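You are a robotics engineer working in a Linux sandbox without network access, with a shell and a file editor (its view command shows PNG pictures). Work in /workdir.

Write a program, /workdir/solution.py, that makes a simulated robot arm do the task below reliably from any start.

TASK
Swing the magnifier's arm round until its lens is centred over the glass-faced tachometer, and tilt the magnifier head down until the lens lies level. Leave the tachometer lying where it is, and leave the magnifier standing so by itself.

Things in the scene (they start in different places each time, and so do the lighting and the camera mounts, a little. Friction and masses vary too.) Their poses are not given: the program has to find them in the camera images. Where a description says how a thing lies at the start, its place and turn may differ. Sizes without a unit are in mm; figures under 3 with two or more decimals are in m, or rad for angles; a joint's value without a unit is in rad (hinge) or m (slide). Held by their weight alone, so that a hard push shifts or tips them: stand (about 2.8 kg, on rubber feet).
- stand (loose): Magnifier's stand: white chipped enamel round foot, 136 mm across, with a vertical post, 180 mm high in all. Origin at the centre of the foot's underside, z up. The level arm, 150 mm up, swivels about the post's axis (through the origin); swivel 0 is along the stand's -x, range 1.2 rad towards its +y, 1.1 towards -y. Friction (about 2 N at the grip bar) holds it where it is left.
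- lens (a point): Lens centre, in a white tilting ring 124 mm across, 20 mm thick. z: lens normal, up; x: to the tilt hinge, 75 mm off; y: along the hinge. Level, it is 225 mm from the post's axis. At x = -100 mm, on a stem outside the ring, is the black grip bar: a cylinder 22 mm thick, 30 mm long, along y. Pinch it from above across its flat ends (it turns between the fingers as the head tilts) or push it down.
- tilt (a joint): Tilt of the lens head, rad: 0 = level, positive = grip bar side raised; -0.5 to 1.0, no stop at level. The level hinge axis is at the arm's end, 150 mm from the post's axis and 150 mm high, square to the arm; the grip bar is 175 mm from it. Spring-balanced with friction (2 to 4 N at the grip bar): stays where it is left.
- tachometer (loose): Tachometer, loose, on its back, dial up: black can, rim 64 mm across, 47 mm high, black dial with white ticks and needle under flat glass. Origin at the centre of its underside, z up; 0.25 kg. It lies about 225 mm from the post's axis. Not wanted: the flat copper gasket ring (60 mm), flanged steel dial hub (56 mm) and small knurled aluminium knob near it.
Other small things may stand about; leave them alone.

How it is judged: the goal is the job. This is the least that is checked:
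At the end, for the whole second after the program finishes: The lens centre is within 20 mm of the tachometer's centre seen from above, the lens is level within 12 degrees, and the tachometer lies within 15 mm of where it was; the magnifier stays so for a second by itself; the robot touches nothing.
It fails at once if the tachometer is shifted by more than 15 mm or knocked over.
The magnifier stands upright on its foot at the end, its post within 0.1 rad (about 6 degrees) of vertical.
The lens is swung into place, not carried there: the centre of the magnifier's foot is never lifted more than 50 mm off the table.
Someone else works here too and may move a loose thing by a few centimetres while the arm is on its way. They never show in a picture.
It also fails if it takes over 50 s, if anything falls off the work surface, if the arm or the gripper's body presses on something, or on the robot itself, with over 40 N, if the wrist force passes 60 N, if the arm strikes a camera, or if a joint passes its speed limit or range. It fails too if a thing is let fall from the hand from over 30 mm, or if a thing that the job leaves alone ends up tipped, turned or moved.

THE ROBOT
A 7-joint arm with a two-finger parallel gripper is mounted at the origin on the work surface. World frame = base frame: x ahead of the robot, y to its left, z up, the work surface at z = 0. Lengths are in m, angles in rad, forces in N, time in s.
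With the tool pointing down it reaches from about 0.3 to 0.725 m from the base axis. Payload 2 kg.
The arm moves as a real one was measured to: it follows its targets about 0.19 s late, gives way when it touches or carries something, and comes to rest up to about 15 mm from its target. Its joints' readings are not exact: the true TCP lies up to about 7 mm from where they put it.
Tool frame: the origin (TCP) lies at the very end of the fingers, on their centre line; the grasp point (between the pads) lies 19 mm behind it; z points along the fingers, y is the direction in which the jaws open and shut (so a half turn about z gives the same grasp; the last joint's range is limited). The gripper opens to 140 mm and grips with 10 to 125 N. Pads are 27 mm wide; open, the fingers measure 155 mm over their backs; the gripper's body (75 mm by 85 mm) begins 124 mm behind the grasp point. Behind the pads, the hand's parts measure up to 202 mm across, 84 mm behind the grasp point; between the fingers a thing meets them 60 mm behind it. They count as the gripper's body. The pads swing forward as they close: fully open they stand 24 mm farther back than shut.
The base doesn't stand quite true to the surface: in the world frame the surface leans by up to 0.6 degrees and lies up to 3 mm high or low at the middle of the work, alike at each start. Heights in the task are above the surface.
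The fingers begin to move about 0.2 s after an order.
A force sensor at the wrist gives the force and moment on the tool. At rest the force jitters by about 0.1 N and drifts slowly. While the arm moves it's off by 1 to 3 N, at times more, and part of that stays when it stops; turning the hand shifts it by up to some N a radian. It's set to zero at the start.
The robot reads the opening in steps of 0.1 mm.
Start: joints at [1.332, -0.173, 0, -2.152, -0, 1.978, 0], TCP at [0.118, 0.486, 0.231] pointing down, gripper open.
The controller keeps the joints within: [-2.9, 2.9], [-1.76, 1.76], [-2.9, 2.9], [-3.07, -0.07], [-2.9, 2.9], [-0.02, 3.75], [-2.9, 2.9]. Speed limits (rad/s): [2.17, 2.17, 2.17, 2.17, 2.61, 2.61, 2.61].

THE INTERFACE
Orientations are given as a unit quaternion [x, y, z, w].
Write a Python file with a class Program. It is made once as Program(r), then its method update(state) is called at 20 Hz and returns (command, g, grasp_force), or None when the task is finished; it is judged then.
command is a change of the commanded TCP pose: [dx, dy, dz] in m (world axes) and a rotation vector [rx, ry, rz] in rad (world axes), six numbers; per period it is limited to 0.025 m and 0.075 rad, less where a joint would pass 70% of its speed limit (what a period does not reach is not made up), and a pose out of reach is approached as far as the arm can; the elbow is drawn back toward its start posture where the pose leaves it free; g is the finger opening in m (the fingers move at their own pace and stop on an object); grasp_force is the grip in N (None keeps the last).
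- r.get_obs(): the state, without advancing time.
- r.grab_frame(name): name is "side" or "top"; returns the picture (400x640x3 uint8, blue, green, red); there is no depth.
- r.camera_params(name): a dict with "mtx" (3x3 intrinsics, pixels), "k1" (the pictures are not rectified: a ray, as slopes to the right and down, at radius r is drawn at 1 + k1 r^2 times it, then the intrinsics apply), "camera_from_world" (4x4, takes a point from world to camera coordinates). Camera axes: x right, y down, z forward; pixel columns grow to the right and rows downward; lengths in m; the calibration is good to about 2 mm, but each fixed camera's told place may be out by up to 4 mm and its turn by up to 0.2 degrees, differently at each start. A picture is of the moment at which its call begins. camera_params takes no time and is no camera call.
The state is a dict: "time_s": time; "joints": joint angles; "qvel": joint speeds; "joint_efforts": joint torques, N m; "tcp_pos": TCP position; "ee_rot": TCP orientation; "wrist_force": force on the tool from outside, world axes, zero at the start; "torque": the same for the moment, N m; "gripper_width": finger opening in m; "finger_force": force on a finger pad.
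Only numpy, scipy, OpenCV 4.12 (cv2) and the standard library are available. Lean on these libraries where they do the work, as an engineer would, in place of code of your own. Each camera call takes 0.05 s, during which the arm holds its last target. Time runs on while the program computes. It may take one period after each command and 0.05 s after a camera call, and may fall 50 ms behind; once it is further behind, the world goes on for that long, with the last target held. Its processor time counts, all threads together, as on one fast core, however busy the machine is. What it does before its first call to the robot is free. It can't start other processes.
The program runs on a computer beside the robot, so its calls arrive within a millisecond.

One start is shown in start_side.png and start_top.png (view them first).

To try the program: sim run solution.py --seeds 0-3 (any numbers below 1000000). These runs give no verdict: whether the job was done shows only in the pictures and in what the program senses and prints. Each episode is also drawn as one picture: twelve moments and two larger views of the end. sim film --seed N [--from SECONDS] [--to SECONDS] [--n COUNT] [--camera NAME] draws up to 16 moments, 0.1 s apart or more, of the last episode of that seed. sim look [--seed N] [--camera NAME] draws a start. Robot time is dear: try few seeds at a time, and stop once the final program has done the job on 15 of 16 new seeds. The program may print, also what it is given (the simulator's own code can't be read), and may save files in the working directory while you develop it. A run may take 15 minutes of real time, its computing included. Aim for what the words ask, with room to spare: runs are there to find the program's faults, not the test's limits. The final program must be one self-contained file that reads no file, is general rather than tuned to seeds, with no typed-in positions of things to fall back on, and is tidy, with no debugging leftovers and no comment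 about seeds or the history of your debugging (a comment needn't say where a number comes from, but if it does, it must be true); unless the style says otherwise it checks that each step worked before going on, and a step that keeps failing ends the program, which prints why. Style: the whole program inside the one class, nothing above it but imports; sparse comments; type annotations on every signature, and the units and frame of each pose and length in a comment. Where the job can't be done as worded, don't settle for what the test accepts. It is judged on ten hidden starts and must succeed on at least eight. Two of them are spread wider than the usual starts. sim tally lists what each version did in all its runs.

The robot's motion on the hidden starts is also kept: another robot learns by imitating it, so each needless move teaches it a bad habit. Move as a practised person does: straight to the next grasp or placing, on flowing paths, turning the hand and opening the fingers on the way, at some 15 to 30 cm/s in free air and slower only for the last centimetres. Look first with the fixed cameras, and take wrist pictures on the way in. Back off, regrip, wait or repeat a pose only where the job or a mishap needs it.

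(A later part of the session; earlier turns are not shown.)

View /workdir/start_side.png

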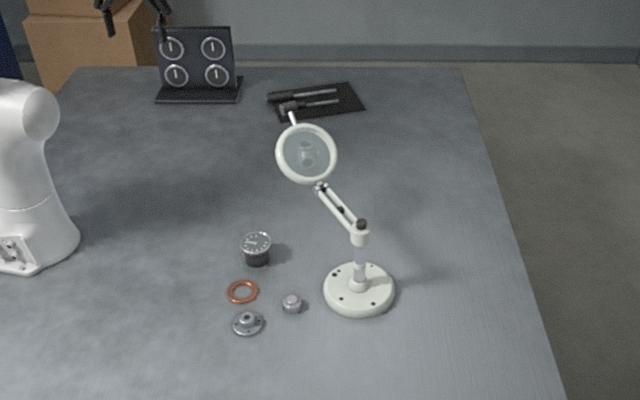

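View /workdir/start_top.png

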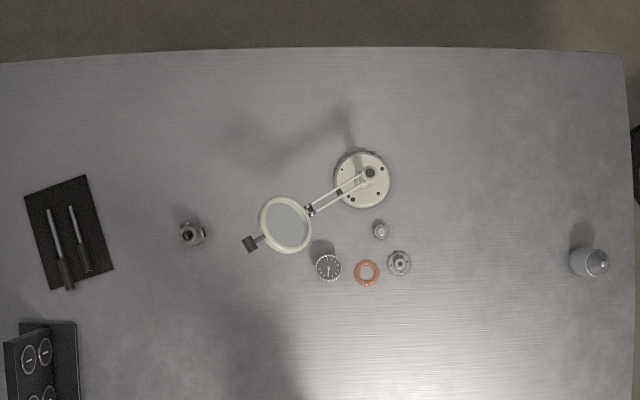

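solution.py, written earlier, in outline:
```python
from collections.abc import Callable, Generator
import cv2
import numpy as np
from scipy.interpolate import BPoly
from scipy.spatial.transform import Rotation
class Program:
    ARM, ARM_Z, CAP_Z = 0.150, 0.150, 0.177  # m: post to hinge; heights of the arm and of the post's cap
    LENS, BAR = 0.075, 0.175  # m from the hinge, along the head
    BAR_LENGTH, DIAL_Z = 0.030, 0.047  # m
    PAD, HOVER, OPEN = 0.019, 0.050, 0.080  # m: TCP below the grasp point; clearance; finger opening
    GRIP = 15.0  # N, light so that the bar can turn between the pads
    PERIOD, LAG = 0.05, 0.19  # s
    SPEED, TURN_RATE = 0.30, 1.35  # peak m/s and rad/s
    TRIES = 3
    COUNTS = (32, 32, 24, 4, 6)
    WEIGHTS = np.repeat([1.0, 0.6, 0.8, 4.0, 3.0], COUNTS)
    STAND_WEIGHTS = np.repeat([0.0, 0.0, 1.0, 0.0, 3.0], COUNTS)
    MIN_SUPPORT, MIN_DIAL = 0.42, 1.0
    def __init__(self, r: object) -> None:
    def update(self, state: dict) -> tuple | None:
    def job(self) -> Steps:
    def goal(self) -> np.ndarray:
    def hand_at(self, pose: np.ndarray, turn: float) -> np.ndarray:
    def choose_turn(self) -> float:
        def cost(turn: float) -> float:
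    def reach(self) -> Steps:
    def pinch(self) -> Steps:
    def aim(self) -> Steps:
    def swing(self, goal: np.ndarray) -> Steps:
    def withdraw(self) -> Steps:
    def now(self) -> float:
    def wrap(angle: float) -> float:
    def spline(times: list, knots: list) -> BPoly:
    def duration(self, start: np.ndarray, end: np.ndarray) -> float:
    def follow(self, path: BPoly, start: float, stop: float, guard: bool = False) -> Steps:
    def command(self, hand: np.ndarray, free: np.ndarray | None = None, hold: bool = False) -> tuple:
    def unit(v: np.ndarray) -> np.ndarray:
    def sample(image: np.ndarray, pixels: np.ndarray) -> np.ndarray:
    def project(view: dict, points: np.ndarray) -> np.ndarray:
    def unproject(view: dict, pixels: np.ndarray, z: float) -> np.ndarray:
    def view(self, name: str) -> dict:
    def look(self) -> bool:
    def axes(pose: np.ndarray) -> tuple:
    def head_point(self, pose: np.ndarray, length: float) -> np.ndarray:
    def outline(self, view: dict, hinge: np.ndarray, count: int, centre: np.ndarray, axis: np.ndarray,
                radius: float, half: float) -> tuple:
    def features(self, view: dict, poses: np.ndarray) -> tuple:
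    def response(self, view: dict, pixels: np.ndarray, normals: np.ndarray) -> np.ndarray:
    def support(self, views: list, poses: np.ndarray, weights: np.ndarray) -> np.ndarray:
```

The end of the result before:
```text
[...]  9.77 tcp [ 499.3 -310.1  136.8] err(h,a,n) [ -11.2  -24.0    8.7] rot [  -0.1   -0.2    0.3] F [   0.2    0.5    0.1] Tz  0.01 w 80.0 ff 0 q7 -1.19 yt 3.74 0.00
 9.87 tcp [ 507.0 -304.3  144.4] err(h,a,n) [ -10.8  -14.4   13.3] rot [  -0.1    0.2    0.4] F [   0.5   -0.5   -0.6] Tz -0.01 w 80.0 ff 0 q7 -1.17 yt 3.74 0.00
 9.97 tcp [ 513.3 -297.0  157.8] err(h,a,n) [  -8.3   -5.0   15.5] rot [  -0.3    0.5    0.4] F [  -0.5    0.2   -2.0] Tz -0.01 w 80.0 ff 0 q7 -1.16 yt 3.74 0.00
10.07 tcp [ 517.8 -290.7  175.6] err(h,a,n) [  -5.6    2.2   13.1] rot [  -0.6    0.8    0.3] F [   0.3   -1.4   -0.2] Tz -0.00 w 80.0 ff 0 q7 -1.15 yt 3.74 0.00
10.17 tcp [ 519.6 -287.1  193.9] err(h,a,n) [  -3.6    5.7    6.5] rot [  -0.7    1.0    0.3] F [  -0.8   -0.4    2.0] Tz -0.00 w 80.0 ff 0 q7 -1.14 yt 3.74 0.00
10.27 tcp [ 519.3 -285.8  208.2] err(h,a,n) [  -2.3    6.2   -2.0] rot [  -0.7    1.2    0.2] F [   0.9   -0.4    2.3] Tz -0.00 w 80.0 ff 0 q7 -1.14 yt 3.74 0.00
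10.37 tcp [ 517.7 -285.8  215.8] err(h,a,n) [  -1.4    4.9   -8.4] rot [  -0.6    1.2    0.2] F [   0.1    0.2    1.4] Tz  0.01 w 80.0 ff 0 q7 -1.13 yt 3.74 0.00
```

```bash
cd /workdir; cat > pm.py <<'E'
import pickle,sys,numpy as np
from solution import Program as P
np.set_printoptions(linewidth=200,formatter={'float':lambda x:f'{x:6.2f}'})
d=pickle.load(open(f'data/run{sys.argv[1]}.pkl','rb'));a,b=map(float,sys.argv[2:4]);k=int(sys.argv[4])
L=d['log']
for i in range(4,len(L)-1,k):
    st,h,o,_=L[i];pose=L[i-4][3];t=st['time_s']
    if a<=t<=b:
        arm,hi,_,_=P.axes(pose);A=np.array([arm,hi,[0,0,1]])
        F=np.mean([l[0]['wrist_force'] for l in L[i-1:i+2]],0);T=np.mean([l[0]['torque'] for l in L[i-1:i+2]],0)
        print(f"{t:5.2f} z {st['tcp_pos'][2]:.3f} F(r,h,z)",A@F,'T',A@T,f"ff {st['finger_force']:.0f} yt {pose[2]:.2f} {pose[3]:.2f}")
E
python3 pm.py 1 5.5 9.6 3; echo; python3 pm.py 1 15.3 18 2; echo; python3 pm.py 0 4.6 9.8 3;echo; python3 pm.py 2 11.8 14.3 2; sim film --seed 1 --from 6 --to 10 --n 12
```

```text
 5.57 z 0.254 F(r,h,z) [  0.58  -0.07   0.26] T [  0.03  -0.09   0.01] ff 0 yt 2.36 0.74
 5.72 z 0.254 F(r,h,z) [  0.64   0.41   0.02] T [  0.12  -0.03   0.00] ff 0 yt 2.36 0.74
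 5.87 z 0.255 F(r,h,z) [  0.93   0.77   0.48] T [  0.28  -0.21   0.02] ff 19 yt 2.36 0.74
 6.02 z 0.255 F(r,h,z) [  0.79   0.96   0.47] T [  0.36  -0.08   0.02] ff 19 yt 2.36 0.74
 6.17 z 0.255 F(r,h,z) [  0.50   0.44   0.03] T [  0.20  -0.02   0.02] ff 19 yt 2.36 0.74
 6.32 z 0.255 F(r,h,z) [  0.31  -1.27  -0.22] T [ -0.37   0.07  -0.11] ff 19 yt 2.38 0.73
 6.47 z 0.254 F(r,h,z) [  0.30  -1.62   1.37] T [ -0.37  -0.05  -0.25] ff 19 yt 2.41 0.71
 6.62 z 0.254 F(r,h,z) [  1.03  -1.43   2.85] T [ -0.40  -0.18  -0.19] ff 19 yt 2.46 0.68
 6.77 z 0.252 F(r,h,z) [  0.87  -0.83   3.97] T [ -0.48  -0.19  -0.03] ff 19 yt 2.53 0.64
 6.92 z 0.248 F(r,h,z) [  2.67  -2.90   5.77] T [ -0.72  -0.22   0.17] ff 19 yt 2.63 0.59
 7.07 z 0.242 F(r,h,z) [  2.16  -3.36   6.51] T [ -0.89  -0.18   0.37] ff 20 yt 2.74 0.54
 7.22 z 0.231 F(r,h,z) [  1.40  -3.10   5.32] T [ -1.00  -0.01   0.49] ff 23 yt 2.86 0.47
 7.37 z 0.216 F(r,h,z) [  0.99  -1.66   5.31] T [ -1.09   0.30   0.58] ff 27 yt 2.99 0.40
 7.52 z 0.200 F(r,h,z) [ -0.95  -1.46   3.11] T [ -0.99   0.80   0.52] ff 30 yt 3.12 0.33
 7.67 z 0.185 F(r,h,z) [ -2.95  -0.76   0.48] T [ -0.85   1.53   0.44] ff 30 yt 3.25 0.26
 7.82 z 0.172 F(r,h,z) [ -3.16  -1.96   1.10] T [ -0.82   1.75   0.38] ff 30 yt 3.37 0.20
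 7.97 z 0.161 F(r,h,z) [ -3.54  -2.61   0.77] T [ -0.77   1.63   0.38] ff 30 yt 3.48 0.14
 8.12 z 0.153 F(r,h,z) [ -3.18  -2.88   0.58] T [ -0.88   1.36   0.44] ff 31 yt 3.57 0.09
 8.27 z 0.147 F(r,h,z) [ -2.65  -2.67   0.58] T [ -1.12   1.32   0.63] ff 33 yt 3.64 0.05
 8.42 z 0.140 F(r,h,z) [ -2.19  -2.37   1.75] T [ -1.17   1.10   0.69] ff 34 yt 3.69 0.03
 8.57 z 0.134 F(r,h,z) [ -1.85  -2.82   0.98] T [ -1.15   0.96   0.69] ff 36 yt 3.72 0.01
 8.72 z 0.131 F(r,h,z) [ -1.92  -2.73   1.05] T [ -1.27   1.05   0.77] ff 37 yt 3.73 0.00
 8.87 z 0.131 F(r,h,z) [ -1.64  -3.26   1.48] T [ -1.42   1.02   0.82] ff 37 yt 3.74 0.00
 9.02 z 0.132 F(r,h,z) [ -1.75  -3.51   1.53] T [ -1.49   0.95   0.86] ff 37 yt 3.74 0.00
 9.27 z 0.131 F(r,h,z) [ -1.80  -3.52   1.51] T [ -1.48   0.90   0.88] ff 37 yt 3.74 0.00
 9.42 z 0.131 F(r,h,z) [ -0.49  -1.86   0.50] T [ -0.52   0.22   0.30] ff 0 yt 3.74 0.00
 9.57 z 0.132 F(r,h,z) [  0.80  -0.22   0.28] T [  0.03  -0.15  -0.01] ff 0 yt 3.74 0.00

15.37 z 0.240 F(r,h,z) [  0.00   0.19  -0.15] T [  0.02  -0.05  -0.00] ff 0 yt 3.96 0.72
15.47 z 0.241 F(r,h,z) [  0.02   0.11   0.01] T [  0.01  -0.06   0.00] ff 0 yt 3.96 0.71
15.57 z 0.242 F(r,h,z) [  0.08  -0.15  -0.22] T [  0.01  -0.06   0.00] ff 0 yt 3.96 0.71
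15.67 z 0.244 F(r,h,z) [ -0.20   0.71  -1.30] T [  0.35   0.05  -0.04] ff 1 yt 3.96 0.71
15.77 z 0.244 F(r,h,z) [ -0.50   0.74  -1.25] T [  0.38   0.08  -0.07] ff 19 yt 3.96 0.71
15.87 z 0.244 F(r,h,z) [ -0.15   0.83  -0.86] T [  0.39   0.00  -0.03] ff 19 yt 3.96 0.71
15.97 z 0.244 F(r,h,z) [ -0.35   0.69  -0.28] T [  0.37   0.04  -0.02] ff 19 yt 3.96 0.71
16.07 z 0.244 F(r,h,z) [ -0.60   0.32   0.88] T [  0.21   0.20  -0.00] ff 19 yt 3.96 0.70
16.17 z 0.243 F(r,h,z) [ -0.83  -0.60   3.13] T [ -0.08   0.30   0.10] ff 19 yt 3.97 0.67
16.27 z 0.240 F(r,h,z) [ -0.85  -1.24   5.43] T [ -0.29   0.21   0.14] ff 19 yt 3.97 0.61
16.37 z 0.233 F(r,h,z) [  0.02  -1.29   6.86] T [ -0.33   0.02   0.06] ff 19 yt 3.98 0.53
16.47 z 0.221 F(r,h,z) [  0.90  -1.19   5.99] T [ -0.27  -0.01   0.09] ff 19 yt 3.99 0.43
16.57 z 0.205 F(r,h,z) [  1.43  -0.85   5.89] T [ -0.22  -0.11   0.07] ff 19 yt 4.00 0.32
16.67 z 0.185 F(r,h,z) [  1.60  -0.11   5.58] T [ -0.12  -0.17   0.02] ff 19 yt 4.01 0.22
16.77 z 0.165 F(r,h,z) [  1.15  -0.59   4.37] T [ -0.01  -0.12  -0.02] ff 19 yt 4.01 0.13
16.87 z 0.146 F(r,h,z) [  0.36   0.12   3.34] T [  0.10   0.03  -0.07] ff 19 yt 4.02 0.06
16.97 z 0.132 F(r,h,z) [  0.02   0.67   3.99] T [  0.20   0.23  -0.08] ff 19 yt 4.02 0.02
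17.07 z 0.124 F(r,h,z) [ -0.73   0.19   2.96] T [  0.26   0.41  -0.10] ff 19 yt 4.02 0.00
17.17 z 0.121 F(r,h,z) [ -1.01   0.10   3.25] T [  0.28   0.48  -0.12] ff 20 yt 4.02 0.00
17.27 z 0.121 F(r,h,z) [ -1.02  -0.02   3.55] T [  0.23   0.51  -0.15] ff 20 yt 4.02 0.00
17.47 z 0.122 F(r,h,z) [ -1.41   0.14   3.25] T [  0.12   0.54  -0.12] ff 19 yt 4.02 0.00
17.57 z 0.123 F(r,h,z) [ -1.47   0.00   3.16] T [  0.09   0.53  -0.12] ff 19 yt 4.02 0.00
17.67 z 0.122 F(r,h,z) [ -0.64  -0.04   1.11] T [  0.05   0.14  -0.04] ff 0 yt 3.99 -0.08
17.77 z 0.122 F(r,h,z) [ -0.11  -0.24  -0.12] T [ -0.01  -0.07   0.01] ff 0 yt 3.99 -0.08
17.87 z 0.121 F(r,h,z) [ -0.17  -0.09  -0.05] T [ -0.01  -0.07   0.00] ff 0 yt 3.99 -0.08
17.97 z 0.122 F(r,h,z) [ -0.16  -0.28  -0.55] T [ -0.01  -0.07  -0.00] ff 0 yt 3.99 -0.08

 4.69 z 0.235 F(r,h,z) [ -0.54   0.68   0.02] T [  0.00  -0.08  -0.00] ff 0 yt 2.78 0.66
 4.84 z 0.237 F(r,h,z) [ -0.48   0.54  -0.14] T [  0.00  -0.08  -0.01] ff 0 yt 2.77 0.60
 4.99 z 0.238 F(r,h,z) [ -0.99   0.51  -0.36] T [  0.04   0.06   0.02] ff 0 yt 2.77 0.60
 5.14 z 0.238 F(r,h,z) [ -0.52   0.59  -0.21] T [  0.08  -0.07   0.08] ff 19 yt 2.77 0.60
 5.29 z 0.238 F(r,h,z) [ -0.72   0.58   0.21] T [  0.09  -0.01   0.06] ff 19 yt 2.77 0.60
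 5.44 z 0.238 F(r,h,z) [ -0.55  -0.43   1.54] T [ -0.13  -0.01  -0.17] ff 19 yt 2.78 0.59
 5.59 z 0.236 F(r,h,z) [  0.49  -0.40   4.78] T [  0.09  -0.12  -0.32] ff 19 yt 2.81 0.55
 5.74 z 0.233 F(r,h,z) [  0.23  -0.44   7.54] T [ -0.12  -0.31  -0.12] ff 19 yt 2.86 0.49
 5.89 z 0.223 F(r,h,z) [  0.59  -0.77   7.50] T [ -0.26  -0.42   0.04] ff 20 yt 2.94 0.40
 6.04 z 0.204 F(r,h,z) [  0.66  -2.45   6.91] T [ -0.45  -0.47   0.25] ff 21 yt 3.03 0.30
 6.19 z 0.182 F(r,h,z) [  2.36  -1.41   5.87] T [ -0.66  -0.25   0.44] ff 25 yt 3.12 0.19
 6.34 z 0.160 F(r,h,z) [  1.54  -0.62   5.02] T [ -0.78   0.11   0.57] ff 30 yt 3.19 0.10
 6.49 z 0.145 F(r,h,z) [  1.14  -0.95   3.71] T [ -0.86   0.27   0.62] ff 33 yt 3.25 0.04
 6.64 z 0.137 F(r,h,z) [ -0.05  -1.13   4.53] T [ -0.98   0.27   0.62] ff 33 yt 3.28 0.01
 6.79 z 0.135 F(r,h,z) [ -0.10  -1.58   4.85] T [ -1.03   0.35   0.58] ff 33 yt 3.28 0.00
 6.94 z 0.136 F(r,h,z) [ -0.65  -1.56   4.82] T [ -0.88   0.47   0.42] ff 32 yt 3.28 0.00
 7.19 z 0.136 F(r,h,z) [ -1.47  -1.68   4.17] T [ -0.96   0.71   0.40] ff 32 yt 3.28 0.00
 7.34 z 0.137 F(r,h,z) [ -2.28  -1.71   3.58] T [ -0.98   1.05   0.44] ff 32 yt 3.38 -0.06
 7.49 z 0.138 F(r,h,z) [ -1.82  -2.54   3.66] T [ -1.21   0.84   0.60] ff 33 yt 3.39 -0.05
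 7.64 z 0.141 F(r,h,z) [ -1.90  -2.97   3.20] T [ -1.44   0.80   0.80] ff 35 yt 3.41 -0.02
 7.79 z 0.145 F(r,h,z) [ -4.29  -3.09   1.43] T [ -1.36   1.28   0.86] ff 35 yt 3.42 -0.00
 7.94 z 0.148 F(r,h,z) [ -5.61  -2.84  -0.05] T [ -1.25   1.65   0.91] ff 36 yt 3.43 0.00
 8.09 z 0.150 F(r,h,z) [ -5.19  -3.25   0.01] T [ -1.38   1.49   0.92] ff 36 yt 3.43 0.00
 8.34 z 0.151 F(r,h,z) [ -3.84  -3.46   1.24] T [ -1.67   1.21   0.95] ff 36 yt 3.43 0.00
 8.49 z 0.151 F(r,h,z) [ -2.64  -3.91   2.49] T [ -1.90   0.90   0.99] ff 37 yt 3.42 0.09
 8.64 z 0.149 F(r,h,z) [ -0.70  -3.92   3.96] T [ -2.17   0.49   1.08] ff 38 yt 3.43 0.06
 8.79 z 0.146 F(r,h,z) [ -0.40  -4.22   5.26] T [ -2.36   0.43   1.14] ff 39 yt 3.43 0.02
 8.94 z 0.143 F(r,h,z) [  0.18  -3.74   6.02] T [ -2.32   0.49   1.12] ff 40 yt 3.43 0.00
 9.09 z 0.141 F(r,h,z) [  0.61  -4.00   6.26] T [ -2.32   0.42   1.13] ff 42 yt 3.43 0.00
 9.34 z 0.138 F(r,h,z) [  0.34  -3.87   6.14] T [ -2.21   0.40   1.09] ff 43 yt 3.43 0.00
 9.49 z 0.138 F(r,h,z) [  0.16  -2.80   4.42] T [ -1.53   0.27   0.75] ff 43 yt 3.45 0.03
 9.64 z 0.132 F(r,h,z) [ -0.70   1.30   0.38] T [  0.00  -0.05  -0.00] ff 0 yt 3.45 0.03
 9.79 z 0.127 F(r,h,z) [  0.02   0.97  -0.41] T [  0.05  -0.01  -0.01] ff 0 yt 3.45 0.03

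11.99 z 0.205 F(r,h,z) [  0.01   0.31   0.11] T [  0.00  -0.07   0.01] ff 0 yt 2.89 0.48
12.09 z 0.205 F(r,h,z) [ -0.02   0.16  -0.12] T [ -0.01  -0.06   0.00] ff 0 yt 2.88 0.47
12.19 z 0.206 F(r,h,z) [ -0.23   0.13  -0.28] T [ -0.01  -0.05   0.01] ff 0 yt 2.88 0.47
12.29 z 0.207 F(r,h,z) [ -0.03   1.96  -0.78] T [  0.49  -0.08   0.02] ff 0 yt 2.88 0.47
12.39 z 0.207 F(r,h,z) [ -0.97   0.07  -1.26] T [  0.04   0.15  -0.05] ff 20 yt 2.88 0.47
12.49 z 0.207 F(r,h,z) [ -1.05   0.23  -1.10] T [  0.02   0.12  -0.04] ff 20 yt 2.88 0.47
12.59 z 0.207 F(r,h,z) [ -0.71   0.17  -0.43] T [ -0.01   0.04  -0.07] ff 20 yt 2.88 0.47
12.69 z 0.207 F(r,h,z) [ -0.39  -0.24   1.64] T [ -0.07  -0.12  -0.13] ff 20 yt 2.88 0.46
12.79 z 0.205 F(r,h,z) [  0.40  -1.13   4.17] T [ -0.02  -0.30  -0.17] ff 20 yt 2.89 0.43
12.89 z 0.202 F(r,h,z) [  1.91  -1.19   6.35] T [  0.01  -0.46  -0.16] ff 21 yt 2.89 0.37
12.99 z 0.194 F(r,h,z) [  2.11  -0.55   7.02] T [ -0.05  -0.53  -0.13] ff 21 yt 2.91 0.29
13.09 z 0.181 F(r,h,z) [  1.81  -0.92   6.31] T [ -0.02  -0.51  -0.12] ff 21 yt 2.92 0.21
13.19 z 0.165 F(r,h,z) [  0.79  -0.44   4.54] T [  0.03  -0.32  -0.09] ff 21 yt 2.93 0.13
13.29 z 0.150 F(r,h,z) [  1.21  -0.84   3.39] T [  0.07  -0.23  -0.06] ff 21 yt 2.94 0.06
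13.39 z 0.138 F(r,h,z) [  0.67  -0.27   2.58] T [  0.10  -0.06  -0.02] ff 21 yt 2.95 0.02
13.49 z 0.130 F(r,h,z) [  0.64  -0.40   3.01] T [  0.07   0.07  -0.02] ff 21 yt 2.95 0.00
13.59 z 0.127 F(r,h,z) [  0.24  -0.30   3.42] T [  0.00   0.16  -0.00] ff 21 yt 2.95 0.00
13.69 z 0.126 F(r,h,z) [ -0.22  -0.56   3.58] T [ -0.04   0.18   0.02] ff 21 yt 2.95 0.00
13.89 z 0.126 F(r,h,z) [ -0.21  -0.73   3.55] T [ -0.15   0.22   0.05] ff 21 yt 2.95 0.00
13.99 z 0.126 F(r,h,z) [ -0.40  -0.93   3.60] T [ -0.22   0.25   0.05] ff 21 yt 2.95 0.00
14.09 z 0.126 F(r,h,z) [ -0.33  -0.41   1.48] T [ -0.09  -0.02   0.02] ff 0 yt 2.96 0.02
14.19 z 0.124 F(r,h,z) [ -0.07   0.03   0.41] T [  0.01  -0.10  -0.00] ff 0 yt 2.96 0.02
14.29 z 0.122 F(r,h,z) [  0.04   0.03  -0.58] T [  0.02  -0.10   0.00] ff 0 yt 2.96 0.02
picture: /workdir/pics/part_0_1.png
```

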